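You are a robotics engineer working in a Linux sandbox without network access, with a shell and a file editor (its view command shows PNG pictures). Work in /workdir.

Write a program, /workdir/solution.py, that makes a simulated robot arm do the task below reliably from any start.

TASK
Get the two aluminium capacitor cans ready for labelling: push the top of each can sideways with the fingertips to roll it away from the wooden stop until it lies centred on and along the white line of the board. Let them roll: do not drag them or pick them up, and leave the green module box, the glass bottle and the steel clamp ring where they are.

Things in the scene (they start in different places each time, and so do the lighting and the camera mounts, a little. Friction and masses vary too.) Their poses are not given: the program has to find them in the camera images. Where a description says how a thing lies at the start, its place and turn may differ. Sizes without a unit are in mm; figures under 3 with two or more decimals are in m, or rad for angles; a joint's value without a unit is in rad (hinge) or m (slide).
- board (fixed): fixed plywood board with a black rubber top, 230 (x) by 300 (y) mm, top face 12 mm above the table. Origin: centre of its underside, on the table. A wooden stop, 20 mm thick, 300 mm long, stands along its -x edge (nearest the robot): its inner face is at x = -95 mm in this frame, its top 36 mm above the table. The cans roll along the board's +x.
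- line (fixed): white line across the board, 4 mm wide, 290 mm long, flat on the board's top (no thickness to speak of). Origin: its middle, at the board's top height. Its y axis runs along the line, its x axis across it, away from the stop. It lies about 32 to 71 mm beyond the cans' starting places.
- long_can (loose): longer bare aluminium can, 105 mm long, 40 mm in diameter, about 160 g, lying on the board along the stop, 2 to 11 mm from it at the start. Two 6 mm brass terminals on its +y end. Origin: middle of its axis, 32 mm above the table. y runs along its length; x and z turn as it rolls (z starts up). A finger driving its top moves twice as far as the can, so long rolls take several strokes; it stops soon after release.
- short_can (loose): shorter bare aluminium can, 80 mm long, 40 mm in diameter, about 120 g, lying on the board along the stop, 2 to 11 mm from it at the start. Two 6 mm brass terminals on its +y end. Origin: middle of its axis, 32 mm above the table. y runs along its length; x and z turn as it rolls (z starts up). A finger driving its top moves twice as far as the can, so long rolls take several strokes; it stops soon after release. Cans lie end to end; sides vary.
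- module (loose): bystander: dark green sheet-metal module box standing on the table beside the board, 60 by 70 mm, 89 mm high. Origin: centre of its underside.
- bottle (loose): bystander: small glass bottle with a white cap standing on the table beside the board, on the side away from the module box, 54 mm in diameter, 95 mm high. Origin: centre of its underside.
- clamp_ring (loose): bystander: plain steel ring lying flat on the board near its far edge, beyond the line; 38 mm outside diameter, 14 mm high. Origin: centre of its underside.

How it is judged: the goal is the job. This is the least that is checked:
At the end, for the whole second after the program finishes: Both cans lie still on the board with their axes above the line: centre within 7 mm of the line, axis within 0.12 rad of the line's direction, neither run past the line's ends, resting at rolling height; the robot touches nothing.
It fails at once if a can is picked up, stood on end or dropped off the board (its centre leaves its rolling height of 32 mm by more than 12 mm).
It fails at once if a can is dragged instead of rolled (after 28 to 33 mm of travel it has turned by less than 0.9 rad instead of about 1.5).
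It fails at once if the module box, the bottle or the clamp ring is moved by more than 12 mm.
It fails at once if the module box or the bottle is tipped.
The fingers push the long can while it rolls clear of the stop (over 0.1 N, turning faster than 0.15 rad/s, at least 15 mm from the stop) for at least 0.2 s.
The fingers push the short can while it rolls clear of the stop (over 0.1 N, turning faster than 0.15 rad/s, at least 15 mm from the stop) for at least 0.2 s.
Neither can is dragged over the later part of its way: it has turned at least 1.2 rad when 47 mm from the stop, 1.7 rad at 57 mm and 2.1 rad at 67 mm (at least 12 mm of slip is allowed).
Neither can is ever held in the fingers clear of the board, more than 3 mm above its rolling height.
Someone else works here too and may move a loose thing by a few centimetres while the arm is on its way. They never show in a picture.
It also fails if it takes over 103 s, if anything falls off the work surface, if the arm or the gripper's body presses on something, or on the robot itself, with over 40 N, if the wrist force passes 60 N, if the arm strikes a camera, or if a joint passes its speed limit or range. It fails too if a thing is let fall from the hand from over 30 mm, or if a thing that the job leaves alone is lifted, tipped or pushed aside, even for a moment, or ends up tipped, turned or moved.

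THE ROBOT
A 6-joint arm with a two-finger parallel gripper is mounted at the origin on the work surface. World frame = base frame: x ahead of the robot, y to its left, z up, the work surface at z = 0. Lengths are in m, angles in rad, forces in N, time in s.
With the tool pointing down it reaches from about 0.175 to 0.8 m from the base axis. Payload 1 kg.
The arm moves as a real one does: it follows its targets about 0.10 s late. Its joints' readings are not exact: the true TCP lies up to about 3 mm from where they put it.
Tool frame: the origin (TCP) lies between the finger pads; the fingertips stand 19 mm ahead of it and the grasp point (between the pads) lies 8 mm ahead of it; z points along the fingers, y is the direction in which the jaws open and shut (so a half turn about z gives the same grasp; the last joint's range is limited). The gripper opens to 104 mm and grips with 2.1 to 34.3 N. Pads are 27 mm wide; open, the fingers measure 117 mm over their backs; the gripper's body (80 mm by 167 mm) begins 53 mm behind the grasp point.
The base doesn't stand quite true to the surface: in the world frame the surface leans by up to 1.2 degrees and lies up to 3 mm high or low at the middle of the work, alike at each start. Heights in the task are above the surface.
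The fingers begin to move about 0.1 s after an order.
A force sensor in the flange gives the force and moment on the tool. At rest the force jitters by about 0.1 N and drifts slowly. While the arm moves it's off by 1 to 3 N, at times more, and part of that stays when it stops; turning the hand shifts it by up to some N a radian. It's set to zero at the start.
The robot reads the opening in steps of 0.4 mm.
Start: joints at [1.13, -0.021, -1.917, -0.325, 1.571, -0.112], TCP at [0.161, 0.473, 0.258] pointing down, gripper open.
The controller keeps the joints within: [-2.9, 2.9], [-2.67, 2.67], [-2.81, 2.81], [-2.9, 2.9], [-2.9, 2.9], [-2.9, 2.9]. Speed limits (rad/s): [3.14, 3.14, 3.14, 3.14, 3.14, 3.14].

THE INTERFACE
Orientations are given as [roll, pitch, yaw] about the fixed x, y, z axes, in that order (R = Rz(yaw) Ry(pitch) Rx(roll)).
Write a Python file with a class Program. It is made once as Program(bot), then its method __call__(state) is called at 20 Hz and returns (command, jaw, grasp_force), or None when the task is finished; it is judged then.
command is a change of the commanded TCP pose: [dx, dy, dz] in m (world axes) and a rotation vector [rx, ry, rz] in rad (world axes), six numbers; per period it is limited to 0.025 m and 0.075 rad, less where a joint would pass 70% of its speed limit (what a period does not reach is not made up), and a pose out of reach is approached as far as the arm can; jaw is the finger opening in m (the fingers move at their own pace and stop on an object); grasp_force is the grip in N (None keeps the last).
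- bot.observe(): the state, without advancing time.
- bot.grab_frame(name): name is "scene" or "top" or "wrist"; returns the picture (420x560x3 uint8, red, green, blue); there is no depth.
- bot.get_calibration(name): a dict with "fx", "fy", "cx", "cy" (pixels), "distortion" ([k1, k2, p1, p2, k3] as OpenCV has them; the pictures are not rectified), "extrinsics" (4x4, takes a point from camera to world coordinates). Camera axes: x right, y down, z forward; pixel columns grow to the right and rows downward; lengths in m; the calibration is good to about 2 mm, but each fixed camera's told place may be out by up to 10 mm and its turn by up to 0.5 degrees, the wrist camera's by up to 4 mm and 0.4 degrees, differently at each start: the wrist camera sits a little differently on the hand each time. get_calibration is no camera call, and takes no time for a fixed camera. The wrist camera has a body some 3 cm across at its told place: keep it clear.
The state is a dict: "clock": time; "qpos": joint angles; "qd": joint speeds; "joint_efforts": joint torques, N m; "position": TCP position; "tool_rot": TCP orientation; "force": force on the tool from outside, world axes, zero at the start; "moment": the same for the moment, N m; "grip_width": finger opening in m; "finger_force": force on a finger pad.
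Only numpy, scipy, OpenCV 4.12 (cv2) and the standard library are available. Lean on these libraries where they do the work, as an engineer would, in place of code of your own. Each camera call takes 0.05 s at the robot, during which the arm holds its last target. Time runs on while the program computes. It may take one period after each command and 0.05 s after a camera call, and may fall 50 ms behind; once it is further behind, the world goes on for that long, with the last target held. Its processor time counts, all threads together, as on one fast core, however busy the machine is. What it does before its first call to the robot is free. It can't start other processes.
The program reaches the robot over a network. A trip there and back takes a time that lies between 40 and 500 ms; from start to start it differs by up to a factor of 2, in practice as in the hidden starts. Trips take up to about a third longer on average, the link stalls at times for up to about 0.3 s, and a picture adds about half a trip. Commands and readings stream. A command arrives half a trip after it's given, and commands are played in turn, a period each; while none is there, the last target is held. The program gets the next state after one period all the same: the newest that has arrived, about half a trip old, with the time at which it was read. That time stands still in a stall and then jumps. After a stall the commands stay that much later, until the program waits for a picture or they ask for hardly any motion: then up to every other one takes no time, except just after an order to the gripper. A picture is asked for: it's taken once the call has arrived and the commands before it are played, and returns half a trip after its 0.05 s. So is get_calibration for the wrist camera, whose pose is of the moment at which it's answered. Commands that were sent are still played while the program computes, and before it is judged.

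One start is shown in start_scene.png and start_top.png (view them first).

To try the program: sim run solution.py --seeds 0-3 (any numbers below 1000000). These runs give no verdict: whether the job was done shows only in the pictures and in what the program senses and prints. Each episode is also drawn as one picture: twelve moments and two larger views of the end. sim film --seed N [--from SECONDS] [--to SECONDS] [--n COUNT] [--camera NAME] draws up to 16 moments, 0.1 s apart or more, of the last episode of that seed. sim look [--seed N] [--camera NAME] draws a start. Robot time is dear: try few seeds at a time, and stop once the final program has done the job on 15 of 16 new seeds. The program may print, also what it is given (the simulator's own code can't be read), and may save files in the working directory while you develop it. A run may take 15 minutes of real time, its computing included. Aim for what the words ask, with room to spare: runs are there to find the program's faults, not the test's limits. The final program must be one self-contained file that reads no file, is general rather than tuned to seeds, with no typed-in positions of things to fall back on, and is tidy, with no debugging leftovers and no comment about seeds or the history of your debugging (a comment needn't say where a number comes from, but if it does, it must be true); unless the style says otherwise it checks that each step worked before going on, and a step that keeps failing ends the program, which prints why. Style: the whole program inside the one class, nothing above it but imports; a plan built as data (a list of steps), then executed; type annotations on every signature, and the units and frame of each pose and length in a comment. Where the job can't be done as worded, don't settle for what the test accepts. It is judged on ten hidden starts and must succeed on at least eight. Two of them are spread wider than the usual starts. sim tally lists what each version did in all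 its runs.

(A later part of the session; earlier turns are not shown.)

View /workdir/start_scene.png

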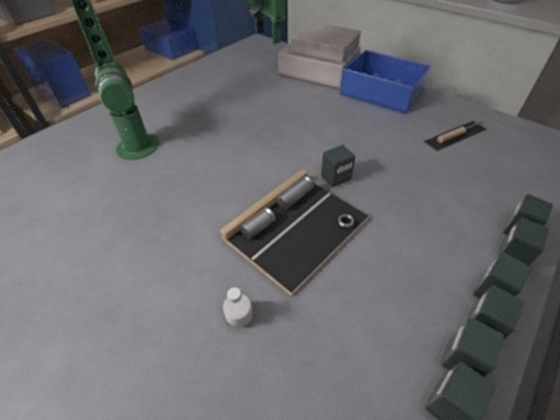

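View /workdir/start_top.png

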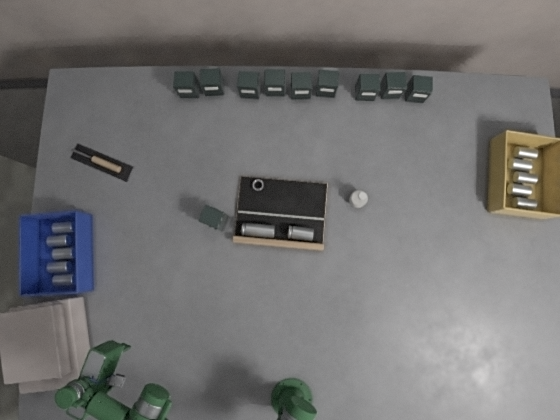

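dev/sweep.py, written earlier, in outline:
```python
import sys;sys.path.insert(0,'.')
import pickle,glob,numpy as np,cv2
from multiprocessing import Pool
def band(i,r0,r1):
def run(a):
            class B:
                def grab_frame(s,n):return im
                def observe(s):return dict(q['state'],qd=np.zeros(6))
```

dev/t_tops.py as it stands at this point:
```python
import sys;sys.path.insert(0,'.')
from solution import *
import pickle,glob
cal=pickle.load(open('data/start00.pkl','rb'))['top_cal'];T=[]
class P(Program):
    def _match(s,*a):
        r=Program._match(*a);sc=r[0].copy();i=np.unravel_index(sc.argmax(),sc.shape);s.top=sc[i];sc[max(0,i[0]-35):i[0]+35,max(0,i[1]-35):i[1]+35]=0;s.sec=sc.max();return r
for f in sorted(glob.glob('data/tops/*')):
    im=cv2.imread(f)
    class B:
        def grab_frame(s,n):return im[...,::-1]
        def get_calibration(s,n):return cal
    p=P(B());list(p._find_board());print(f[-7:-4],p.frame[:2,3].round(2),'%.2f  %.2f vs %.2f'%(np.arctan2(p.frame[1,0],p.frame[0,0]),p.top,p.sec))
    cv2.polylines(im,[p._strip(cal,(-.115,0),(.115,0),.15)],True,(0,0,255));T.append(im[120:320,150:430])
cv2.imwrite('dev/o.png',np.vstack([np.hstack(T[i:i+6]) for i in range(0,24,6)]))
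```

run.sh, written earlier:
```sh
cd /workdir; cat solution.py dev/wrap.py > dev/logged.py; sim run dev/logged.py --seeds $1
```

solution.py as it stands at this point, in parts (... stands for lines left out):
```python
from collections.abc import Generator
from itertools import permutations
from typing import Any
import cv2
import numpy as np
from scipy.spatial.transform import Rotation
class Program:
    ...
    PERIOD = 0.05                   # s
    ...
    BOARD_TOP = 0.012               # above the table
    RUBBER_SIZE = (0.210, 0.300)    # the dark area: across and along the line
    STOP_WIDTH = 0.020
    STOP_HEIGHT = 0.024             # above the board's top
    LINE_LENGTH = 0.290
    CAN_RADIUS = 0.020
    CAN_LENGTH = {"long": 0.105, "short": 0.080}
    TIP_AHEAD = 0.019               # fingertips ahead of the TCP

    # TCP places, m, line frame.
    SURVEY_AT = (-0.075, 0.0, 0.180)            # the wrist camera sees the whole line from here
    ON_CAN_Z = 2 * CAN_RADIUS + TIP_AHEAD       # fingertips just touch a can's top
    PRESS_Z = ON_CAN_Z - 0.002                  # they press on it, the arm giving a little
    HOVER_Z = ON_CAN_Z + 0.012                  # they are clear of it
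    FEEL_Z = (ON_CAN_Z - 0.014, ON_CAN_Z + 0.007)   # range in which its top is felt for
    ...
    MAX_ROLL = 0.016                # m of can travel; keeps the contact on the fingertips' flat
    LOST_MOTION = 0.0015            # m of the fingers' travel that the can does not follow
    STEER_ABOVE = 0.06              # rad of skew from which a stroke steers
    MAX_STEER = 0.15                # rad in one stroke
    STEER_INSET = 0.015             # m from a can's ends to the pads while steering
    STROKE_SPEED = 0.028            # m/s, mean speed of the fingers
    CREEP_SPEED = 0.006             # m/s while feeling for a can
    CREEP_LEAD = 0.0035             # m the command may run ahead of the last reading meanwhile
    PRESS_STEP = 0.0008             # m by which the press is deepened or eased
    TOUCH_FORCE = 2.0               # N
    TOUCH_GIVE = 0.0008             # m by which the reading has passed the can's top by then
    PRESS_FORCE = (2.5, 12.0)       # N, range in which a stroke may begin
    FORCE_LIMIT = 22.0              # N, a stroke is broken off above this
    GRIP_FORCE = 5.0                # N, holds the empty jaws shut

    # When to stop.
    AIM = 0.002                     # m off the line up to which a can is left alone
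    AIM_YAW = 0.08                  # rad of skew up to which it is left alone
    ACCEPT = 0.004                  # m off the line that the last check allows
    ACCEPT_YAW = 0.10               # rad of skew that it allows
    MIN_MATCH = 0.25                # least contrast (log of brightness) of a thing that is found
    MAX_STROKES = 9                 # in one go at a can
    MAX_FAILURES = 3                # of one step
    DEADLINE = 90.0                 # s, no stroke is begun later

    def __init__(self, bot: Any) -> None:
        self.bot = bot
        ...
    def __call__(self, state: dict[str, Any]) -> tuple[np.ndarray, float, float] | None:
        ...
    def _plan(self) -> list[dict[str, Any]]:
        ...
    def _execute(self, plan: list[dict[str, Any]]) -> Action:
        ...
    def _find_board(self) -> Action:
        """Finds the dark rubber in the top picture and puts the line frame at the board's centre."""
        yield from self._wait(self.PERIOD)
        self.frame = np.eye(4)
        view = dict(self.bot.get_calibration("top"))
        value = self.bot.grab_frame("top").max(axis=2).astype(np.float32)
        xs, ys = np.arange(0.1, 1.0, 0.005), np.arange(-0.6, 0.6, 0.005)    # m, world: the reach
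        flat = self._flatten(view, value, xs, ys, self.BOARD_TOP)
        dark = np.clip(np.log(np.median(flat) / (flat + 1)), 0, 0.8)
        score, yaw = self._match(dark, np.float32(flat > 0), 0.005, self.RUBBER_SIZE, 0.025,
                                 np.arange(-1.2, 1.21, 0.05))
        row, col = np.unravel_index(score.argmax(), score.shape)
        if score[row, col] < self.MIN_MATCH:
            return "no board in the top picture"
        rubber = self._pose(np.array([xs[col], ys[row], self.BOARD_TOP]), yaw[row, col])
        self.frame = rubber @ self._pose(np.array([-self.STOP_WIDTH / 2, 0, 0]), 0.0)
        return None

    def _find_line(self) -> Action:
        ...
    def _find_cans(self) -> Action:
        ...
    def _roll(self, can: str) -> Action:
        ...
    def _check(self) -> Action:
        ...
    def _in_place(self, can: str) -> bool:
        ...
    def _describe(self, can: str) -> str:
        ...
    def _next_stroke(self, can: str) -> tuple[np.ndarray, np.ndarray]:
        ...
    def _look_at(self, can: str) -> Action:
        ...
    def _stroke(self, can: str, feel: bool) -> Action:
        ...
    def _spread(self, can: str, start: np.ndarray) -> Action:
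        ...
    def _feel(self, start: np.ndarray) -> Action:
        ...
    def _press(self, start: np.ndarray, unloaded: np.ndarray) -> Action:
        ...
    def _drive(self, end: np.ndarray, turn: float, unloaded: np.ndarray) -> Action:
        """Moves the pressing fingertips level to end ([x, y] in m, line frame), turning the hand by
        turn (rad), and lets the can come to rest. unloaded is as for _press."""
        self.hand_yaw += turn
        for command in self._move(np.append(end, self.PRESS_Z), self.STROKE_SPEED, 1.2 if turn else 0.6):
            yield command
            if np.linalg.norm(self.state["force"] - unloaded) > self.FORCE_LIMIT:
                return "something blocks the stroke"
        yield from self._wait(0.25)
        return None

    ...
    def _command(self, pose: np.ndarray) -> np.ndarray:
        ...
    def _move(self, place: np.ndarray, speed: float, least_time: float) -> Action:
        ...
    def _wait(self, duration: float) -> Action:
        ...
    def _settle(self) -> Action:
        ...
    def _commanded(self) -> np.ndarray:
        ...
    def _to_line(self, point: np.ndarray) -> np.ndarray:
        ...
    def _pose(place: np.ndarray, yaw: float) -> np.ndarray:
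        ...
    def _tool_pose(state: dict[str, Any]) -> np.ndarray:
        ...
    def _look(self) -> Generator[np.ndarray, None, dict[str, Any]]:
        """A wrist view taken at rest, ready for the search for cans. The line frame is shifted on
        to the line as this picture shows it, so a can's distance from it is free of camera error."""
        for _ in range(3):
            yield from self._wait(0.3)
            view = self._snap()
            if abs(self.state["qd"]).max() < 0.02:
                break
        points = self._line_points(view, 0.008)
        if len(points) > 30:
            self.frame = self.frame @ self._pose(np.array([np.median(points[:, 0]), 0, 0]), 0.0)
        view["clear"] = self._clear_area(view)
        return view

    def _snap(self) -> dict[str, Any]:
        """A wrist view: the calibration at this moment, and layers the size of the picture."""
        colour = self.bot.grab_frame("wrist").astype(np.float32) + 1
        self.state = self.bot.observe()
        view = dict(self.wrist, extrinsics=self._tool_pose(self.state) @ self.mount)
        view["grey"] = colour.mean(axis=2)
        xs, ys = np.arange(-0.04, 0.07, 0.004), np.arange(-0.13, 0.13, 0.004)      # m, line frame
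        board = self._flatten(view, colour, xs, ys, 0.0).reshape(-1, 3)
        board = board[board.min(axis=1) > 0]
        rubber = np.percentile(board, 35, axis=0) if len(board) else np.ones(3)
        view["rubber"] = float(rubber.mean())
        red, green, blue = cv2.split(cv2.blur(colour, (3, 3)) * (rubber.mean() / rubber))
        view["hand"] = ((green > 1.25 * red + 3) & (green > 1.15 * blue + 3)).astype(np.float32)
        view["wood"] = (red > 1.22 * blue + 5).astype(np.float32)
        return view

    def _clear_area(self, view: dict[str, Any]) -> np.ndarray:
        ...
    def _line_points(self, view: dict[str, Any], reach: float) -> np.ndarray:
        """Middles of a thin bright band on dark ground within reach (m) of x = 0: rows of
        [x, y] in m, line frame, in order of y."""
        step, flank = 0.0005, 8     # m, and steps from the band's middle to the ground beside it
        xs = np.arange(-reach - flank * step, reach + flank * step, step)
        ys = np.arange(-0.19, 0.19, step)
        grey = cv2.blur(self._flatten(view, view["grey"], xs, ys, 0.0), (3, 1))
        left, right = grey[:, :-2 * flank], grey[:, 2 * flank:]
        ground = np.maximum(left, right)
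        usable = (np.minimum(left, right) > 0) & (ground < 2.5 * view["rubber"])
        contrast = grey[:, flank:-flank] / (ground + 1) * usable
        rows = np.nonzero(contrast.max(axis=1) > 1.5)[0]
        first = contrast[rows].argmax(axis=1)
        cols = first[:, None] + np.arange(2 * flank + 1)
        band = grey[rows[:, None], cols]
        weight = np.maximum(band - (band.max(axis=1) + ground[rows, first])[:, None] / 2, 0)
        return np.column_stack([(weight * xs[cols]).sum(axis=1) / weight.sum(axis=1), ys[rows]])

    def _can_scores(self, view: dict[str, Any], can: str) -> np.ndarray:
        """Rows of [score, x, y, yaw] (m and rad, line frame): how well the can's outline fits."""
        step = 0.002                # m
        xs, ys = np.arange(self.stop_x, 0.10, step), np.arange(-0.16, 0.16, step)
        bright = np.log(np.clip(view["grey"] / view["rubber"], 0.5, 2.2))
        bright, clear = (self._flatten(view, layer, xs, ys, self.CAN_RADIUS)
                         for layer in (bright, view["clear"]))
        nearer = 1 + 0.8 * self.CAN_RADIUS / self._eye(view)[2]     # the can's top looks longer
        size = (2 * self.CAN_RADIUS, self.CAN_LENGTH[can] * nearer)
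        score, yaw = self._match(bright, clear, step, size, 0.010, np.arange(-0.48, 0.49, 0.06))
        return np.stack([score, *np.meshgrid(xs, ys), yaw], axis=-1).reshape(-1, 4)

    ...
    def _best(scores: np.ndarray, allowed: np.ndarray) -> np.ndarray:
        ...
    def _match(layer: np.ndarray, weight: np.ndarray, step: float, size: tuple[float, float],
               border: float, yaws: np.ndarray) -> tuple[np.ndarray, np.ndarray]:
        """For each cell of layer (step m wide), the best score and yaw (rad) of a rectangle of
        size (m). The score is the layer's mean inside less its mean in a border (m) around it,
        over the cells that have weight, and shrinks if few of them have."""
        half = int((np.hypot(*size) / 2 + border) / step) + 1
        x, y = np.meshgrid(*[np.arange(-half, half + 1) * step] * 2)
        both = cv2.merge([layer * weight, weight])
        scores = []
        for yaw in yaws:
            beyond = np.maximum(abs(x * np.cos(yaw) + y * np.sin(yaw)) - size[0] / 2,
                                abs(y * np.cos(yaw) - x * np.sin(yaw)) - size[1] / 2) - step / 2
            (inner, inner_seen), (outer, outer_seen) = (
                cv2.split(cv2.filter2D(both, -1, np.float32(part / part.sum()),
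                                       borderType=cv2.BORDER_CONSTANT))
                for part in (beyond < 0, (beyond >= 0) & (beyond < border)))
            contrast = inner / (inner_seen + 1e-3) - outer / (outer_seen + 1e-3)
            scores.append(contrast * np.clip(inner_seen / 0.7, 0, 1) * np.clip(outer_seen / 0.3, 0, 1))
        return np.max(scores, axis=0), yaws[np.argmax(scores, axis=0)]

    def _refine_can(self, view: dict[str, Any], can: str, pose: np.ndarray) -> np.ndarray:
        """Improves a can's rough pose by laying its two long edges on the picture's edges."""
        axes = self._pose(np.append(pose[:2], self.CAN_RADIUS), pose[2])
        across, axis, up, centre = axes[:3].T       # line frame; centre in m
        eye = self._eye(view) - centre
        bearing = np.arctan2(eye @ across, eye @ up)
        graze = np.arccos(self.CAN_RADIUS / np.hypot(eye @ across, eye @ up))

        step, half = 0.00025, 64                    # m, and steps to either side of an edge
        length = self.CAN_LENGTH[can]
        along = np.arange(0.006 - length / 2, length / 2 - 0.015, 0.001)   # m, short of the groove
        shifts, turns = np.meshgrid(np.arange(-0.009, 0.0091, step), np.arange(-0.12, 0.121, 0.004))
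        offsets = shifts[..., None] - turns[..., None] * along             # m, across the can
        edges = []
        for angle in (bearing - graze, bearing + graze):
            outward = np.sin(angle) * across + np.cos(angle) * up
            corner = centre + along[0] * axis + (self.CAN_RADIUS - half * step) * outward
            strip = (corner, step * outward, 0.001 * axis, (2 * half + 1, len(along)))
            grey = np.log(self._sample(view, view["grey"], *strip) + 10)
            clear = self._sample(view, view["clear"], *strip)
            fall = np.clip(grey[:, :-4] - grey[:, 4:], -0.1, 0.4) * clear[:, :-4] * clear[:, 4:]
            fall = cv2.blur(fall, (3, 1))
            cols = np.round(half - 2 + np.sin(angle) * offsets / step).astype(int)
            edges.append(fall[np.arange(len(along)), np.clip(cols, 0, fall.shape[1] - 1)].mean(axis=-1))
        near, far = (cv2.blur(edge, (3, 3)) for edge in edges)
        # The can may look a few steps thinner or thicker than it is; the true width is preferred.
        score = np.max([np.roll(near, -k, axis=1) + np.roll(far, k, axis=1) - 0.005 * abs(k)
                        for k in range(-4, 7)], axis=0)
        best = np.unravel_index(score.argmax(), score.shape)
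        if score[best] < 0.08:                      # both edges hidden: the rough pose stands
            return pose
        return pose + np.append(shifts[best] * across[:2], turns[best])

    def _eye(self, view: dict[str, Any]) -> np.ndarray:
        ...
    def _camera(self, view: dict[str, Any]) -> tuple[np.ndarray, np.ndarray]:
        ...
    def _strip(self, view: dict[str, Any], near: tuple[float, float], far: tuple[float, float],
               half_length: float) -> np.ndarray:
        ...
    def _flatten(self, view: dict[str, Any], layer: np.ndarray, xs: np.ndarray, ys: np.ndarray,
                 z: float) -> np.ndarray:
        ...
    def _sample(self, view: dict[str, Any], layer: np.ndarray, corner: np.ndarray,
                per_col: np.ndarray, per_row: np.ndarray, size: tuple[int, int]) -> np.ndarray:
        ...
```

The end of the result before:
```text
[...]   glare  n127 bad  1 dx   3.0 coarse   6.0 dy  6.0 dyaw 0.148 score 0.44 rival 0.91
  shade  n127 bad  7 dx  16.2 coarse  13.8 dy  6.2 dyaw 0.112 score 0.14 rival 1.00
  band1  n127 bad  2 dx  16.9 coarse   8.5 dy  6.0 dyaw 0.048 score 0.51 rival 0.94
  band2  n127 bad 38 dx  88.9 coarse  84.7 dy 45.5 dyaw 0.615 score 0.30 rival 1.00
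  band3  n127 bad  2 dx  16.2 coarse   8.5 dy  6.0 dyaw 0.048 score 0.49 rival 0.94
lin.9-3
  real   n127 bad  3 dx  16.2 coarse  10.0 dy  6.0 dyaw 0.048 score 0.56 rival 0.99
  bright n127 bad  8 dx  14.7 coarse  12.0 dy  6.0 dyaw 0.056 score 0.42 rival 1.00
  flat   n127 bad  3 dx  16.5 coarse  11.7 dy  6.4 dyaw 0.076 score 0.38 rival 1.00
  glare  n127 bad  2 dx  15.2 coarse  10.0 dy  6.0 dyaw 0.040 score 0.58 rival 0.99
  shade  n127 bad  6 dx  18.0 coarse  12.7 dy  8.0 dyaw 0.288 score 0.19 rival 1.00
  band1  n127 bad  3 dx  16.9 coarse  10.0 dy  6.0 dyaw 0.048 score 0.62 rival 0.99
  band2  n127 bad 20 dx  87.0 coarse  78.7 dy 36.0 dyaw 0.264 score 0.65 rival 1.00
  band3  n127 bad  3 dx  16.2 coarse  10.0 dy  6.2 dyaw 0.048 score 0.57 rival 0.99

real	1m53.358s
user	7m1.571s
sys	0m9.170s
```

```bash
cd /workdir; cat > dev/sweep2.py <<'E'
import sys;sys.path.insert(0,'dev')
from sweep import *
def V(lo=0.9,hi=2.0,dim=0.008,pct=60,gate=1,rng=0.007,cap=1.0):
    r=[(C,'np.clip(view["grey"] / view["rubber"], %g, %g)'%(lo,hi)),F[0],F[2],('-0.1, 0.4)','-0.2, %g)'%cap),
    ('for part in (beyond < 0,','for part in ((beyond < 0) & (x * np.cos(yaw) + y * np.sin(yaw) < size[0] / 2 - %g),'%dim),
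    ('np.percentile(board, 35','np.percentile(board, %d'%pct),('np.arange(-0.04, 0.07, 0.004)','np.arange(-0.05, 0.09, 0.004)'),
    ('np.arange(-0.009, 0.0091, step)','np.arange(-%g, %g+1e-4, step)'%(rng,rng))]
    if gate:r.append(('            fall = cv2.blur(fall, (3, 1))','            fall = cv2.blur(fall * np.clip((1.9 - grey[:, 4:]) / 0.5, 0, 1), (3, 1))'))
    return r
if __name__=='__main__':
    go({'base':V(),'pct45':V(pct=45),'nogate':V(gate=0),'dim12':V(dim=0.012),'lo.7':V(lo=0.7,hi=1.9)})
E
time OMP_NUM_THREADS=1 OPENBLAS_NUM_THREADS=1 python3 dev/sweep2.py
```

```text
base
  real   n127 bad  0 dx   1.8 coarse   5.7 dy  6.0 dyaw 0.044 score 0.62 rival 0.74
  bright n127 bad  1 dx   3.0 coarse  10.0 dy  6.0 dyaw 0.108 score 0.46 rival 0.93
  flat   n127 bad  2 dx  16.2 coarse  10.0 dy  6.0 dyaw 0.140 score 0.43 rival 0.95
  glare  n127 bad  1 dx   3.5 coarse   4.0 dy  6.0 dyaw 0.124 score 0.53 rival 0.77
  shade  n127 bad  0 dx   2.5 coarse   9.5 dy 10.0 dyaw 0.092 score 0.11 rival 0.90
  band1  n127 bad  0 dx   1.8 coarse   4.8 dy  6.0 dyaw 0.044 score 0.67 rival 0.74
  band2  n127 bad 15 dx   9.5 coarse  13.8 dy 44.0 dyaw 0.500 score 0.45 rival 1.00
  band3  n127 bad  0 dx   1.8 coarse   5.7 dy  6.0 dyaw 0.044 score 0.63 rival 0.74
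pct45
  real   n127 bad  0 dx   1.8 coarse   5.7 dy  6.0 dyaw 0.044 score 0.65 rival 0.74
  bright n127 bad  1 dx   3.0 coarse  10.0 dy  6.0 dyaw 0.112 score 0.49 rival 0.92
  flat   n127 bad  2 dx   9.7 coarse  10.0 dy  6.0 dyaw 0.140 score 0.45 rival 0.95
  glare  n127 bad  1 dx   3.1 coarse   5.7 dy  6.0 dyaw 0.124 score 0.50 rival 0.82
  shade  n127 bad  0 dx   1.5 coarse   7.5 dy  6.0 dyaw 0.040 score 0.21 rival 0.89
  band1  n127 bad  0 dx   1.8 coarse   4.0 dy  6.0 dyaw 0.044 score 0.70 rival 0.74
  band2  n127 bad 33 dx  83.1 coarse  83.3 dy 47.2 dyaw 0.600 score 0.44 rival 1.00
  band3  n127 bad  0 dx   1.8 coarse   5.7 dy  6.0 dyaw 0.044 score 0.65 rival 0.74
nogate
  real   n127 bad  1 dx   8.0 coarse   5.7 dy  6.0 dyaw 0.048 score 0.62 rival 0.74
  bright n127 bad  2 dx  13.5 coarse  10.0 dy  6.0 dyaw 0.044 score 0.46 rival 0.93
  flat   n127 bad  2 dx  16.2 coarse  10.0 dy  6.0 dyaw 0.076 score 0.43 rival 0.95
  glare  n127 bad  1 dx   3.1 coarse   4.0 dy  6.0 dyaw 0.152 score 0.53 rival 0.77
  shade  n127 bad  0 dx   2.5 coarse   9.5 dy 10.0 dyaw 0.092 score 0.11 rival 0.90
  band1  n127 bad  1 dx   8.0 coarse   4.8 dy  6.0 dyaw 0.048 score 0.67 rival 0.74
  band2  n127 bad 21 dx  19.5 coarse  13.8 dy 44.0 dyaw 0.504 score 0.45 rival 1.00
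  band3  n127 bad  1 dx   8.0 coarse   5.7 dy  6.0 dyaw 0.048 score 0.63 rival 0.74
dim12
  real   n127 bad  0 dx   1.8 coarse   3.5 dy  6.0 dyaw 0.044 score 0.65 rival 0.68
  bright n127 bad  1 dx   3.0 coarse  10.0 dy  6.0 dyaw 0.108 score 0.47 rival 0.90
  flat   n127 bad  1 dx   3.0 coarse  10.0 dy  6.0 dyaw 0.140 score 0.43 rival 0.95
  glare  n127 bad  0 dx   1.8 coarse   3.5 dy  6.0 dyaw 0.044 score 0.53 rival 0.81
  shade  n127 bad  0 dx   1.5 coarse   7.5 dy 10.0 dyaw 0.044 score 0.12 rival 0.81
  band1  n127 bad  0 dx   1.8 coarse   3.5 dy  6.0 dyaw 0.044 score 0.68 rival 0.68
  band2  n127 bad 16 dx  15.3 coarse  17.3 dy 44.0 dyaw 0.328 score 0.47 rival 1.00
  band3  n127 bad  0 dx   1.8 coarse   3.5 dy  6.0 dyaw 0.044 score 0.65 rival 0.68
lo.7
  real   n127 bad  0 dx   1.8 coarse   5.7 dy  6.0 dyaw 0.044 score 0.69 rival 0.75
  bright n127 bad  1 dx   3.0 coarse  10.0 dy  6.0 dyaw 0.108 score 0.54 rival 0.92
  flat   n127 bad  2 dx  16.2 coarse  10.0 dy  6.0 dyaw 0.140 score 0.49 rival 0.94
  glare  n127 bad  1 dx   3.5 coarse   4.0 dy  6.0 dyaw 0.124 score 0.55 rival 0.78
  shade  n127 bad  0 dx   1.5 coarse   6.5 dy  8.0 dyaw 0.040 score 0.27 rival 0.83
  band1  n127 bad  0 dx   1.8 coarse   3.7 dy  6.0 dyaw 0.044 score 0.73 rival 0.75
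  band2  n127 bad 17 dx  12.3 coarse  19.3 dy 45.6 dyaw 0.500 score 0.44 rival 1.00
  band3  n127 bad  0 dx   1.8 coarse   5.7 dy  6.0 dyaw 0.044 score 0.69 rival 0.75

real	2m7.121s
user	8m2.467s
sys	0m8.050s
```

```bash
cd /workdir; python3 - <<'E'
s=open('solution.py').read()
def rep(a,b):
    global s
    assert s.count(a)==1,a
    s=s.replace(a,b)
def between(a,b,new):
    global s
    i=s.index(a);j=s.index(b,i);s=s[:i]+new+s[j:]
rep('''        view["grey"] = colour.mean(axis=2)
        xs, ys = np.arange(-0.04, 0.07, 0.004)''','''        xs, ys = np.arange(-0.05, 0.09, 0.004)''')
rep('''        rubber = np.percentile(board, 35, axis=0) if len(board) else np.ones(3)
        view["rubber"] = float(rubber.mean())
''','''        rubber = np.percentile(board, 62, axis=0) if len(board) else np.ones(3)    # out of shadow
        view["grey"] = np.float32(colour.mean(axis=2) / rubber.mean())             # rubber is 1
''')
rep('(ground < 2.5 * view["rubber"])','(ground < 2.2)')
rep('/ (ground + 1) * usable','/ (ground + 0.01) * usable')
between('        bright = np.log(np.clip(view["grey"]','        nearer =','''        bright, clear = (self._flatten(view, layer, xs, ys, self.CAN_RADIUS)
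                         for layer in (np.clip(view["grey"], 0.7, 2.0), view["clear"]))
''')
rep("self._match(bright, clear, step, size, 0.010, np.arange(-0.48, 0.49, 0.06))","self._match(bright, clear, step, size, 0.010, self.DIM_SIDE,\n                                 np.arange(-0.48, 0.49, 0.06))")
rep("self.RUBBER_SIZE, 0.025,\n","self.RUBBER_SIZE, 0.025, 0.0,\n")
rep("    TIP_AHEAD = 0.019 ","    DIM_SIDE = 0.012                # width of a can's +x side that can look as dark as the rubber\n    TIP_AHEAD = 0.019 ")
between("               border: float, yaws","        half = int(",'''               border: float, skip: float, yaws: np.ndarray) -> tuple[np.ndarray, np.ndarray]:
        """For each cell of layer (step m wide), the best score and yaw (rad) of a rectangle of
        size (m). The score is the layer's mean inside, but for skip (m) on the +x side, less its
        mean in a border (m) around it. Only cells with weight count; too few of them lower it."""
''')
between("            beyond = np.maximum(","            (inner, inner_seen)",'''            across, along = x * np.cos(yaw) + y * np.sin(yaw), y * np.cos(yaw) - x * np.sin(yaw)
            beyond = np.maximum(abs(across) - size[0] / 2, abs(along) - size[1] / 2) - step / 2
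            inside = (beyond < 0) & (across < size[0] / 2 - skip)
''')
rep("for part in (beyond < 0, (","for part in (inside, (")
rep("np.arange(-0.009, 0.0091, step)","np.arange(-0.007, 0.0071, step)")
between('            grey = np.log(self._sample','            cols = np.round(half','''            grey, clear = (self._sample(view, view[layer], *strip) for layer in ("grey", "clear"))
            on_to_rubber = np.clip((1.9 - grey[:, 4:]) / 0.5, 0, 1) * clear[:, :-4] * clear[:, 4:]
            fall = cv2.blur(np.clip(grey[:, :-4] - grey[:, 4:], -0.2, 1.0) * on_to_rubber, (3, 1))
''')
rep("- 0.005 * abs(k)","- 0.01 * abs(k)")
rep("# least contrast (log of brightness) of a thing that is found","# least score of _match at which a thing counts as found")
rep("""        for command in self._move(np.append(end, self.PRESS_Z), self.STROKE_SPEED, 1.2 if turn else 0.6):""","""        least_time = 1.2 if turn else 0.6           # s
        for command in self._move(np.append(end, self.PRESS_Z), self.STROKE_SPEED, least_time):""")
rep("""so a can's distance from it is free of camera error.""","""so most camera error drops out of a can's x.""")
open('solution.py','w').write(s)
E
cat > dev/sweep3.py <<'E'
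import sys;sys.path.insert(0,'dev')
from sweep import *
if __name__=='__main__': go({'final':[]})
E
OMP_NUM_THREADS=1 OPENBLAS_NUM_THREADS=1 python3 dev/sweep3.py; python3 dev/t_tops.py | awk '{print $(NF-2)}' | sort | head -3; sh dev/run.sh 519;  sh dev/run.sh 8-10
```

```text
final
  real   n127 bad  0 dx   1.8 coarse   3.5 dy  6.0 dyaw 0.044 score 0.72 rival 0.69
  bright n127 bad  0 dx   1.8 coarse   5.0 dy  6.0 dyaw 0.044 score 0.55 rival 0.86
  flat   n127 bad  1 dx   3.0 coarse  10.0 dy  6.0 dyaw 0.140 score 0.48 rival 0.94
  glare  n127 bad  0 dx   1.5 coarse   3.5 dy  6.0 dyaw 0.044 score 0.57 rival 0.81
  shade  n127 bad  0 dx   1.5 coarse   4.8 dy 10.0 dyaw 0.040 score 0.27 rival 0.75
  band1  n127 bad  0 dx   1.8 coarse   3.5 dy  6.0 dyaw 0.044 score 0.79 rival 0.68
  band2  n127 bad 11 dx  15.3 coarse  17.3 dy 40.0 dyaw 0.328 score 0.51 rival 1.00
  band3  n127 bad  0 dx   1.8 coarse   3.5 dy  6.0 dyaw 0.044 score 0.72 rival 0.69
0.44
0.53
0.54
seed 519: ran (46.33 s, 1.45 s of it while the program computed)
  peaks (forces smoothed over 0.04 s; joint_speed as a share of its limit): {'wrist_N': 8.19, 'joint_speed': 0.29}
  printed:
    Done: long can lies -0.2 mm from the line, turned by -0.020 rad; short can lies -0.2 mm from the line, turned by -0.008 rad
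    key 73 frame [ 0.5875 -0.1745  0.0127] yaw -0.02 stop -0.076
      6.3 long  x  -45.3 y   71.9 yaw -0.020 | vs expected   nan   nan | coarse  -1.2 sc 1.14
      6.3 short x  -44.0 y  -72.0 yaw -0.012 | vs expected   nan   nan | coarse   1.5 sc 1.04
      8.4 long  x  -45.3 y   65.9 yaw -0.028 | vs expected   0.0  -6.0 | coarse  -1.2 sc 1.10 | F 6.1 z 11.5
     15.4 long  x  -30.5 y   68.0 yaw -0.024 | vs expected  -0.3   2.5 | coarse  -0.0 sc 1.12 | F 3.0 z 11.5
     20.1 long  x  -15.5 y   65.9 yaw -0.028 | vs expected  -0.3  -1.7 | coarse  -1.0 sc 1.07 | F 3.8 z 11.5
     24.6 long  x    0.2 y   64.0 yaw -0.032 | vs expected   0.2  -1.6 | coarse  -0.7 sc 1.01
     26.6 short x  -44.2 y  -68.0 yaw -0.020 | vs expected  -0.3   4.0 | coarse  -0.3 sc 1.05 | F 6.7 z 13.5
     33.2 short x  -29.0 y  -68.0 yaw -0.012 | vs expected   0.5   0.3 | coarse  -1.5 sc 1.09 | F 4.2 z 12.7
     38.2 short x  -15.2 y  -68.0 yaw -0.016 | vs expected  -0.7   0.2 | coarse  -1.3 sc 1.07 | F 5.1 z 12.7
     42.7 short x   -0.5 y  -70.1 yaw -0.016 | vs expected  -0.5  -1.9 | coarse  -2.0 sc 0.98
     44.8 long  x   -0.2 y   72.0 yaw -0.020 | vs expected  -0.5   8.0 | coarse   1.7 sc 1.08
     44.8 short x   -0.2 y  -72.0 yaw -0.008 | vs expected   0.3  -1.9 | coarse   1.7 sc 1.06
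seed 519 drawn, picture: /workdir/pics/film_21_519.png
1 run
seed 8: ran (64.06 s, 1.92 s of it while the program computed)
  peaks (forces smoothed over 0.04 s; joint_speed as a share of its limit): {'wrist_N': 8.45, 'joint_speed': 0.27}
  printed:
    Done: long can lies +0.3 mm from the line, turned by -0.012 rad; short can lies -0.7 mm from the line, turned by -0.004 rad
    key 80165 frame [0.514  0.1089 0.0069] yaw 0.22 stop -0.096
      5.9 long  x  -65.0 y  -70.0 yaw -0.020 | vs expected   nan   nan | coarse  -1.0 sc 1.07
      5.9 short x  -64.7 y   74.0 yaw -0.004 | vs expected   nan   nan | coarse  -1.3 sc 1.22
      7.9 long  x  -65.0 y  -70.0 yaw -0.020 | vs expected   0.0   0.0 | coarse  -1.0 sc 1.04 | F 6.0 z 9.3
     15.0 long  x  -52.7 y  -72.0 yaw -0.024 | vs expected  -0.7  -1.7 | coarse  -1.3 sc 1.04 | F 4.5 z 9.3
     19.4 long  x  -39.7 y  -72.0 yaw -0.024 | vs expected  -0.2   0.3 | coarse  -0.3 sc 1.07 | F 4.4 z 9.3
     23.9 long  x  -26.7 y  -72.0 yaw -0.020 | vs expected  -0.2   0.3 | coarse  -1.3 sc 0.99 | F 3.8 z 9.3
     28.3 long  x  -13.2 y  -72.0 yaw -0.024 | vs expected   0.1   0.3 | coarse  -0.8 sc 0.90 | F 3.0 z 9.3
     32.7 long  x   -0.7 y  -72.0 yaw -0.024 | vs expected  -0.7   0.3 | coarse  -1.3 sc 0.91
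     35.6 short x  -65.5 y   70.0 yaw -0.016 | vs expected  -0.8  -4.0 | coarse  -0.5 sc 1.17 | F 6.1 z 6.9
     42.7 short x  -53.0 y   68.0 yaw -0.012 | vs expected  -0.6  -1.8 | coarse  -1.0 sc 1.14 | F 4.5 z 6.9
     47.1 short x  -39.7 y   68.0 yaw -0.012 | vs expected   0.0   0.2 | coarse  -0.3 sc 1.14 | F 4.0 z 6.9
     51.5 short x  -26.7 y   68.0 yaw -0.008 | vs expected  -0.2   0.2 | coarse  -1.3 sc 1.13 | F 4.0 z 6.9
     55.9 short x  -13.0 y   68.0 yaw -0.016 | vs expected   0.4   0.1 | coarse  -1.0 sc 1.12 | F 2.7 z 6.9
     60.4 short x    0.0 y   68.0 yaw -0.016 | vs expected   0.0   0.2 | coarse  -2.0 sc 1.11
     62.4 long  x    0.3 y  -72.0 yaw -0.012 | vs expected   1.0   0.0 | coarse   1.7 sc 1.03
     62.4 short x   -0.7 y   74.0 yaw -0.004 | vs expected  -0.8   6.0 | coarse   0.7 sc 1.18
seed 9: ran (57.24 s, 1.72 s of it while the program computed)
  peaks (forces smoothed over 0.04 s; joint_speed as a share of its limit): {'wrist_N': 8.47, 'joint_speed': 0.26}
  printed:
    Done: long can lies +0.8 mm from the line, turned by -0.024 rad; short can lies +0.8 mm from the line, turned by +0.020 rad
    key 93407 frame [0.5766 0.0171 0.0085] yaw 0.21 stop -0.092
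      6.0 long  x  -61.2 y  -70.0 yaw -0.032 | vs expected   nan   nan | coarse  -0.8 sc 1.14
      6.0 short x  -60.8 y   74.1 yaw  0.020 | vs expected   nan   nan | coarse  -1.2 sc 0.85
      8.1 long  x  -61.5 y  -68.1 yaw -0.028 | vs expected  -0.3   1.9 | coarse  -2.5 sc 0.98 | F 6.8 z 10.8
     15.5 long  x  -46.2 y  -68.0 yaw -0.032 | vs expected  -0.1   0.6 | coarse   0.2 sc 0.94 | F 3.7 z 10.8
     20.2 long  x  -30.5 y  -70.1 yaw -0.032 | vs expected   0.3  -1.6 | coarse  -1.5 sc 0.95 | F 3.0 z 10.8
     24.8 long  x  -16.0 y  -70.0 yaw -0.036 | vs expected  -0.7   0.6 | coarse  -0.0 sc 0.78 | F 3.9 z 10.8
     29.6 long  x   -0.5 y  -72.0 yaw -0.036 | vs expected  -0.5  -1.4 | coarse   0.5 sc 0.76
     31.9 short x  -61.0 y   70.0 yaw  0.016 | vs expected  -0.2  -4.1 | coarse  -1.0 sc 0.97 | F 6.5 z 8.5
     39.4 short x  -46.2 y   70.0 yaw  0.008 | vs expected  -0.5  -0.2 | coarse  -1.8 sc 0.89 | F 4.0 z 8.5
     44.0 short x  -30.7 y   70.0 yaw  0.004 | vs expected   0.1  -0.1 | coarse  -1.3 sc 0.89 | F 4.0 z 8.5
     48.7 short x  -16.2 y   70.0 yaw  0.012 | vs expected  -0.9  -0.1 | coarse   0.2 sc 0.75 | F 3.4 z 8.5
     53.4 short x    1.0 y   69.9 yaw  0.004 | vs expected   1.0  -0.3 | coarse   1.0 sc 0.77
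     55.6 long  x    0.8 y  -70.0 yaw -0.024 | vs expected   1.2   2.0 | coarse   3.2 sc 0.93
     55.6 short x    0.8 y   76.0 yaw  0.020 | vs expected  -0.3   6.1 | coarse   3.2 sc 0.86
seed 10: ran (55.97 s, 1.73 s of it while the program computed)
  peaks (forces smoothed over 0.04 s; joint_speed as a share of its limit): {'wrist_N': 7.53, 'joint_speed': 0.24}
  printed:
    Done: long can lies -1.0 mm from the line, turned by -0.012 rad; short can lies -1.0 mm from the line, turned by +0.032 rad
    key 66298 frame [ 0.6679 -0.0363  0.0105] yaw -0.23 stop -0.082
      6.2 long  x  -51.0 y   73.9 yaw -0.008 | vs expected   nan   nan | coarse  -1.5 sc 1.13
      6.2 short x  -50.7 y  -72.0 yaw  0.032 | vs expected   nan   nan | coarse   0.2 sc 1.16
      8.3 long  x  -51.5 y   72.0 yaw -0.020 | vs expected  -0.5  -1.9 | coarse  -1.0 sc 1.21 | F 6.5 z 9.1
     15.6 long  x  -38.7 y   72.0 yaw -0.012 | vs expected  -0.1   0.3 | coarse  -1.8 sc 1.14 | F 3.8 z 9.1
     20.1 long  x  -26.2 y   70.0 yaw -0.012 | vs expected  -0.4  -1.8 | coarse  -0.3 sc 1.14 | F 2.9 z 9.1
     24.6 long  x  -13.0 y   70.0 yaw -0.016 | vs expected   0.1   0.2 | coarse  -1.5 sc 1.15 | F 2.7 z 9.1
     29.1 long  x   -0.7 y   70.0 yaw -0.016 | vs expected  -0.7   0.2 | coarse  -1.8 sc 1.09
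     31.3 short x  -52.0 y  -70.0 yaw  0.016 | vs expected  -1.3   2.0 | coarse  -0.5 sc 1.14 | F 6.7 z 11.3
     37.6 short x  -37.7 y  -70.0 yaw  0.020 | vs expected   1.3  -0.2 | coarse  -0.8 sc 1.12 | F 6.2 z 10.5
     42.6 short x  -26.2 y  -70.0 yaw  0.024 | vs expected  -1.1  -0.3 | coarse  -0.3 sc 1.09 | F 4.8 z 10.5
     47.0 short x  -12.7 y  -70.0 yaw  0.020 | vs expected   0.4  -0.3 | coarse  -1.8 sc 1.07 | F 3.6 z 10.5
     51.5 short x   -1.5 y  -68.0 yaw  0.016 | vs expected  -1.5   1.7 | coarse  -1.0 sc 0.99
     54.3 long  x   -1.0 y   74.1 yaw -0.012 | vs expected  -0.2   4.1 | coarse   2.5 sc 1.06
     54.3 short x   -1.0 y  -70.0 yaw  0.032 | vs expected   0.5  -2.0 | coarse   2.5 sc 1.06
seed 8 drawn, picture: /workdir/pics/film_24_8.png
seed 9 drawn, picture: /workdir/pics/film_24_9.png
seed 10 drawn, picture: /workdir/pics/film_24_10.png
3 run
```

```bash
cd /workdir; md5sum solution.py; sim run solution.py --seeds 2000-2007 | tee dev/final_a.txt | grep -v printed:
```

```text
778606fb4edac125ac4c96cd57fcd6b7  solution.py
seed 2000: ran (55.87 s, 1.6 s of it while the program computed)
  peaks (forces smoothed over 0.04 s; joint_speed as a share of its limit): {'wrist_N': 8.81, 'joint_speed': 0.29}
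    Done: long can lies -0.7 mm from the line, turned by +0.000 rad; short can lies +0.0 mm from the line, turned by +0.000 rad
seed 2001: ran (55.21 s, 1.62 s of it while the program computed)
  peaks (forces smoothed over 0.04 s; joint_speed as a share of its limit): {'wrist_N': 7.16, 'joint_speed': 0.3}
    Done: long can lies +0.0 mm from the line, turned by -0.004 rad; short can lies +0.5 mm from the line, turned by -0.016 rad
seed 2002: ran (55.63 s, 1.88 s of it while the program computed)
  peaks (forces smoothed over 0.04 s; joint_speed as a share of its limit): {'wrist_N': 8.13, 'joint_speed': 0.25}
    Done: long can lies +0.3 mm from the line, turned by -0.028 rad; short can lies +0.0 mm from the line, turned by -0.024 rad
seed 2003: ran (66.13 s, 1.98 s of it while the program computed)
  peaks (forces smoothed over 0.04 s; joint_speed as a share of its limit): {'wrist_N': 9.31, 'joint_speed': 0.26}
    Done: short can lies -1.2 mm from the line, turned by +0.000 rad; long can lies -1.7 mm from the line, turned by -0.024 rad
seed 2004: ran (56.24 s, 1.28 s of it while the program computed)
  peaks (forces smoothed over 0.04 s; joint_speed as a share of its limit): {'wrist_N': 8.43, 'joint_speed': 0.29}
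    Done: long can lies +0.0 mm from the line, turned by +0.012 rad; short can lies -0.7 mm from the line, turned by +0.024 rad
seed 2005: ran (44.84 s, 1.21 s of it while the program computed)
  peaks (forces smoothed over 0.04 s; joint_speed as a share of its limit): {'wrist_N': 7.62, 'joint_speed': 0.22}
    Done: long can lies -0.5 mm from the line, turned by +0.000 rad; short can lies -0.2 mm from the line, turned by +0.012 rad
seed 2006: ran (48.53 s, 1.13 s of it while the program computed)
  peaks (forces smoothed over 0.04 s; joint_speed as a share of its limit): {'wrist_N': 8.1, 'joint_speed': 0.25}
    Done: long can lies +0.0 mm from the line, turned by -0.024 rad; short can lies -0.5 mm from the line, turned by -0.028 rad
seed 2007: ran (47.51 s, 1.28 s of it while the program computed)
  peaks (forces smoothed over 0.04 s; joint_speed as a share of its limit): {'wrist_N': 8.24, 'joint_speed': 0.26}
    Done: long can lies +0.0 mm from the line, turned by -0.016 rad; short can lies +0.3 mm from the line, turned by -0.008 rad
seed 2000 drawn, picture: /workdir/pics/film_32_2000.png
seed 2001 drawn, picture: /workdir/pics/film_32_2001.png
seed 2002 drawn, picture: /workdir/pics/film_32_2002.png
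seed 2003 drawn, picture: /workdir/pics/film_32_2003.png
seed 2004 drawn, picture: /workdir/pics/film_32_2004.png
seed 2005 drawn, picture: /workdir/pics/film_32_2005.png
seed 2006 drawn, picture: /workdir/pics/film_32_2006.png
seed 2007 drawn, picture: /workdir/pics/film_32_2007.png
8 run
```

```bash
cd /workdir; sim run solution.py --seeds 2008-2015 | tee dev/final_b.txt | grep -v -e printed: -e drawn
python3 - <<'E'
import cv2,numpy as np,glob
W=[];S=[]
for s in range(2000,2016):
    f=cv2.imread(glob.glob(f'/workdir/pics/film_*_{s}.png')[0])
    w=f[675:935,80:520].copy();cv2.putText(w,str(s),(0,250),0,0.6,(0,255,255),2);W.append(w)
    a,b=f[55:200,60:270],f[505:650,960:1170]
    t=cv2.resize(np.dstack([b[...,1],b[...,1],a[...,1]]),None,fx=2,fy=2,interpolation=cv2.INTER_CUBIC);cv2.putText(t,str(s),(0,280),0,0.6,(0,255,255),2);S.append(t)
for n,T in(('o',W),('o2',S)):cv2.imwrite(f'/workdir/dev/{n}.png',np.vstack([np.hstack(T[i:i+4]) for i in range(0,16,4)]))
E
sim tally; md5sum solution.py
```

View /workdir/dev/o.png

View /workdir/dev/o2.png

```text
seed 2008: ran (46.77 s, 1.31 s of it while the program computed)
  peaks (forces smoothed over 0.04 s; joint_speed as a share of its limit): {'wrist_N': 9.29, 'joint_speed': 0.21}
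    Done: long can lies +1.3 mm from the line, turned by -0.028 rad; short can lies +0.8 mm from the line, turned by +0.028 rad
seed 2009: ran (48.71 s, 1.37 s of it while the program computed)
  peaks (forces smoothed over 0.04 s; joint_speed as a share of its limit): {'wrist_N': 8.62, 'joint_speed': 0.27}
    Done: long can lies +0.3 mm from the line, turned by -0.016 rad; short can lies +0.8 mm from the line, turned by +0.020 rad
seed 2010: ran (64.58 s, 1.7 s of it while the program computed)
  peaks (forces smoothed over 0.04 s; joint_speed as a share of its limit): {'wrist_N': 9.42, 'joint_speed': 0.23}
    Done: short can lies -0.7 mm from the line, turned by -0.024 rad; long can lies -2.0 mm from the line, turned by -0.016 rad
seed 2011: ran (58.25 s, 1.54 s of it while the program computed)
  peaks (forces smoothed over 0.04 s; joint_speed as a share of its limit): {'wrist_N': 7.7, 'joint_speed': 0.22}
    Done: long can lies -0.2 mm from the line, turned by -0.008 rad; short can lies +0.3 mm from the line, turned by -0.024 rad
seed 2012: ran (68.83 s, 1.67 s of it while the program computed)
  peaks (forces smoothed over 0.04 s; joint_speed as a share of its limit): {'wrist_N': 8.68, 'joint_speed': 0.29}
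    Done: long can lies -0.7 mm from the line, turned by -0.012 rad; short can lies -0.2 mm from the line, turned by +0.000 rad
seed 2013: ran (55.88 s, 1.64 s of it while the program computed)
  peaks (forces smoothed over 0.04 s; joint_speed as a share of its limit): {'wrist_N': 8.88, 'joint_speed': 0.29}
    Done: long can lies +0.0 mm from the line, turned by +0.000 rad; short can lies +0.5 mm from the line, turned by +0.024 rad
seed 2014: ran (55.88 s, 1.43 s of it while the program computed)
  peaks (forces smoothed over 0.04 s; joint_speed as a share of its limit): {'wrist_N': 7.54, 'joint_speed': 0.23}
    Done: long can lies -0.7 mm from the line, turned by +0.020 rad; short can lies -2.0 mm from the line, turned by +0.004 rad
seed 2015: ran (49.08 s, 1.31 s of it while the program computed)
  peaks (forces smoothed over 0.04 s; joint_speed as a share of its limit): {'wrist_N': 8.88, 'joint_speed': 0.27}
    Done: long can lies +0.5 mm from the line, turned by +0.020 rad; short can lies +0.0 mm from the line, turned by +0.008 rad
8 run
version 1, dev/probe0.py: 6 runs, on seeds 0-5; peak wrist force 0 N, highest fall 0 mm, largest shift of a thing to be left alone 0 mm
version 2, dev/probe1.py: 3 runs, on seeds 0-2; peak wrist force 1 N, highest fall 0 mm, largest shift of a thing to be left alone 0 mm
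version 3, dev/probe2.py: 1 runs, on seeds 0; peak wrist force 8 N, highest fall 0 mm, largest shift of a thing to be left alone 0 mm
version 4, dev/logged.py: 2 runs, on seeds 1-2; peak wrist force 9 N, highest fall 0 mm, largest shift of a thing to be left alone 0 mm
version 5, dev/logged.py: 4 runs, on seeds 3-6; peak wrist force 9 N, highest fall 0 mm, largest shift of a thing to be left alone 0 mm
version 6, dev/steer.py: 1 runs, on seeds 6; peak wrist force 9 N, highest fall 0 mm, largest shift of a thing to be left alone 0 mm
version 7, dev/upset.py: 1 runs, on seeds 5; peak wrist force 9 N, highest fall 0 mm, largest shift of a thing to be left alone 0 mm
version 8, dev/upset.py: 1 runs, on seeds 7; peak wrist force 9 N, highest fall 0 mm, largest shift of a thing to be left alone 0 mm
version 9, dev/logged.py: 1 runs, on seeds 519; peak wrist force 8 N, highest fall 0 mm, largest shift of a thing to be left alone 0 mm
version 10, dev/logged.py: 4 runs, on seeds 8-10,519; peak wrist force 8 N, highest fall 0 mm, largest shift of a thing to be left alone 0 mm
version 11, solution.py as it stands: 16 runs, on seeds 2000-2015; peak wrist force 9 N, highest fall 0 mm, largest shift of a thing to be left alone 0 mm
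778606fb4edac125ac4c96cd57fcd6b7  solution.py
```

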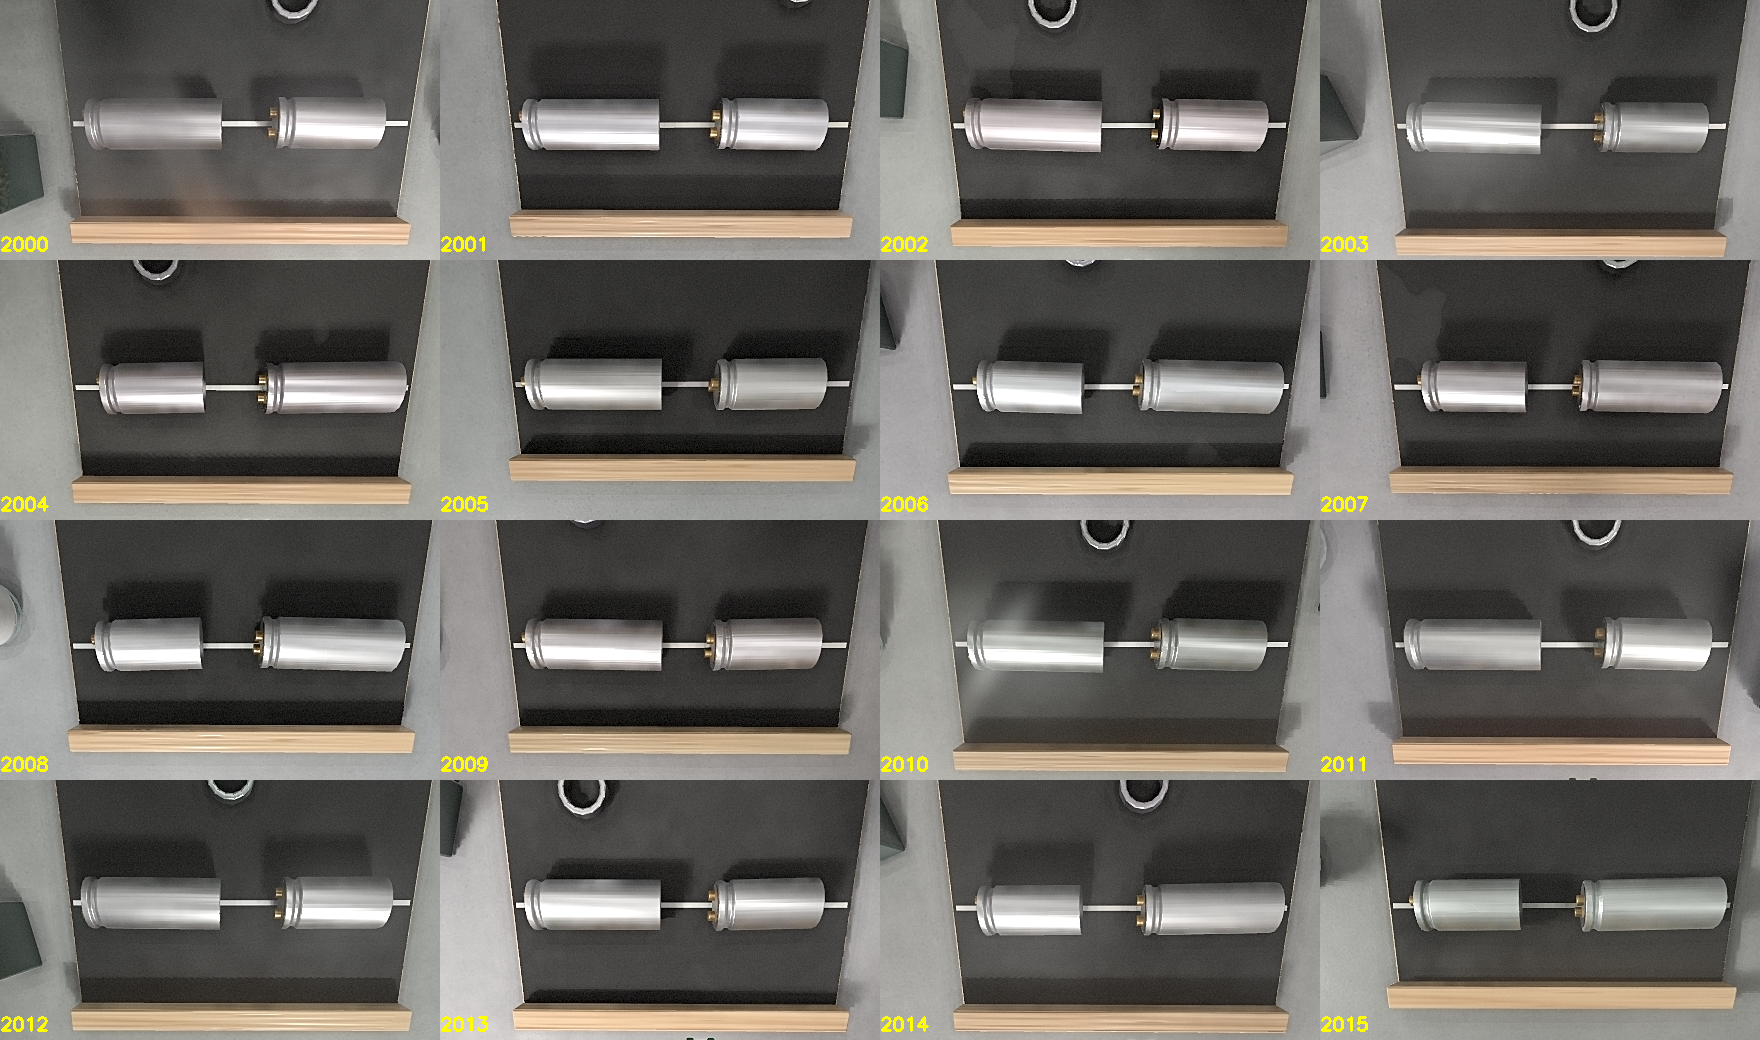

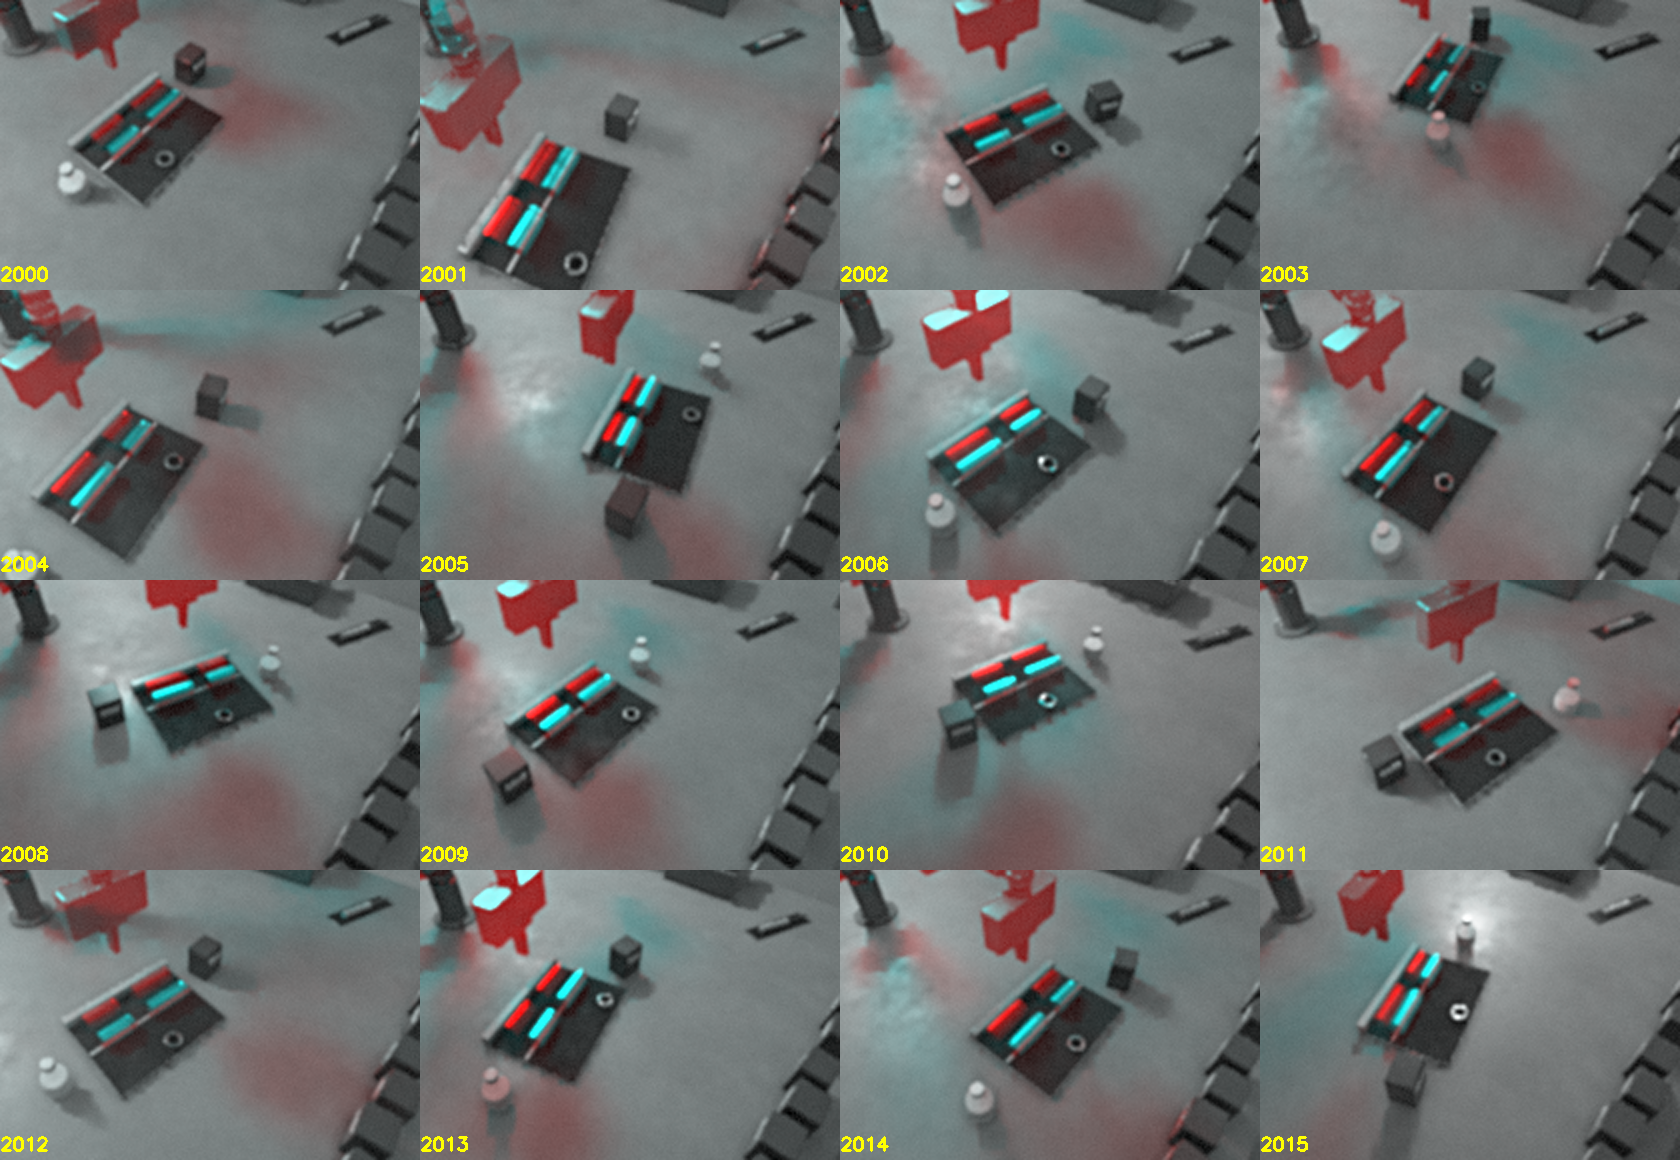

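```bash
cd /workdir; python3 - <<'E'
import ast
src=open('solution.py').read();t=ast.parse(src)
print([type(n).__name__ for n in t.body])
print('unannotated:',[f.name for f in ast.walk(t) if isinstance(f,ast.FunctionDef) and (f.returns is None or any(a.annotation is None and a.arg!='self' for a in f.args.args))])
print([w for w in('seed','open(','pickle','debug','lambda') if w in src], len(src.splitlines()))
E
md5sum solution.py
```

```text
['ImportFrom', 'ImportFrom', 'ImportFrom', 'Import', 'Import', 'ImportFrom', 'ClassDef']
unannotated: []
[] 579
778606fb4edac125ac4c96cd57fcd6b7  solution.py
```

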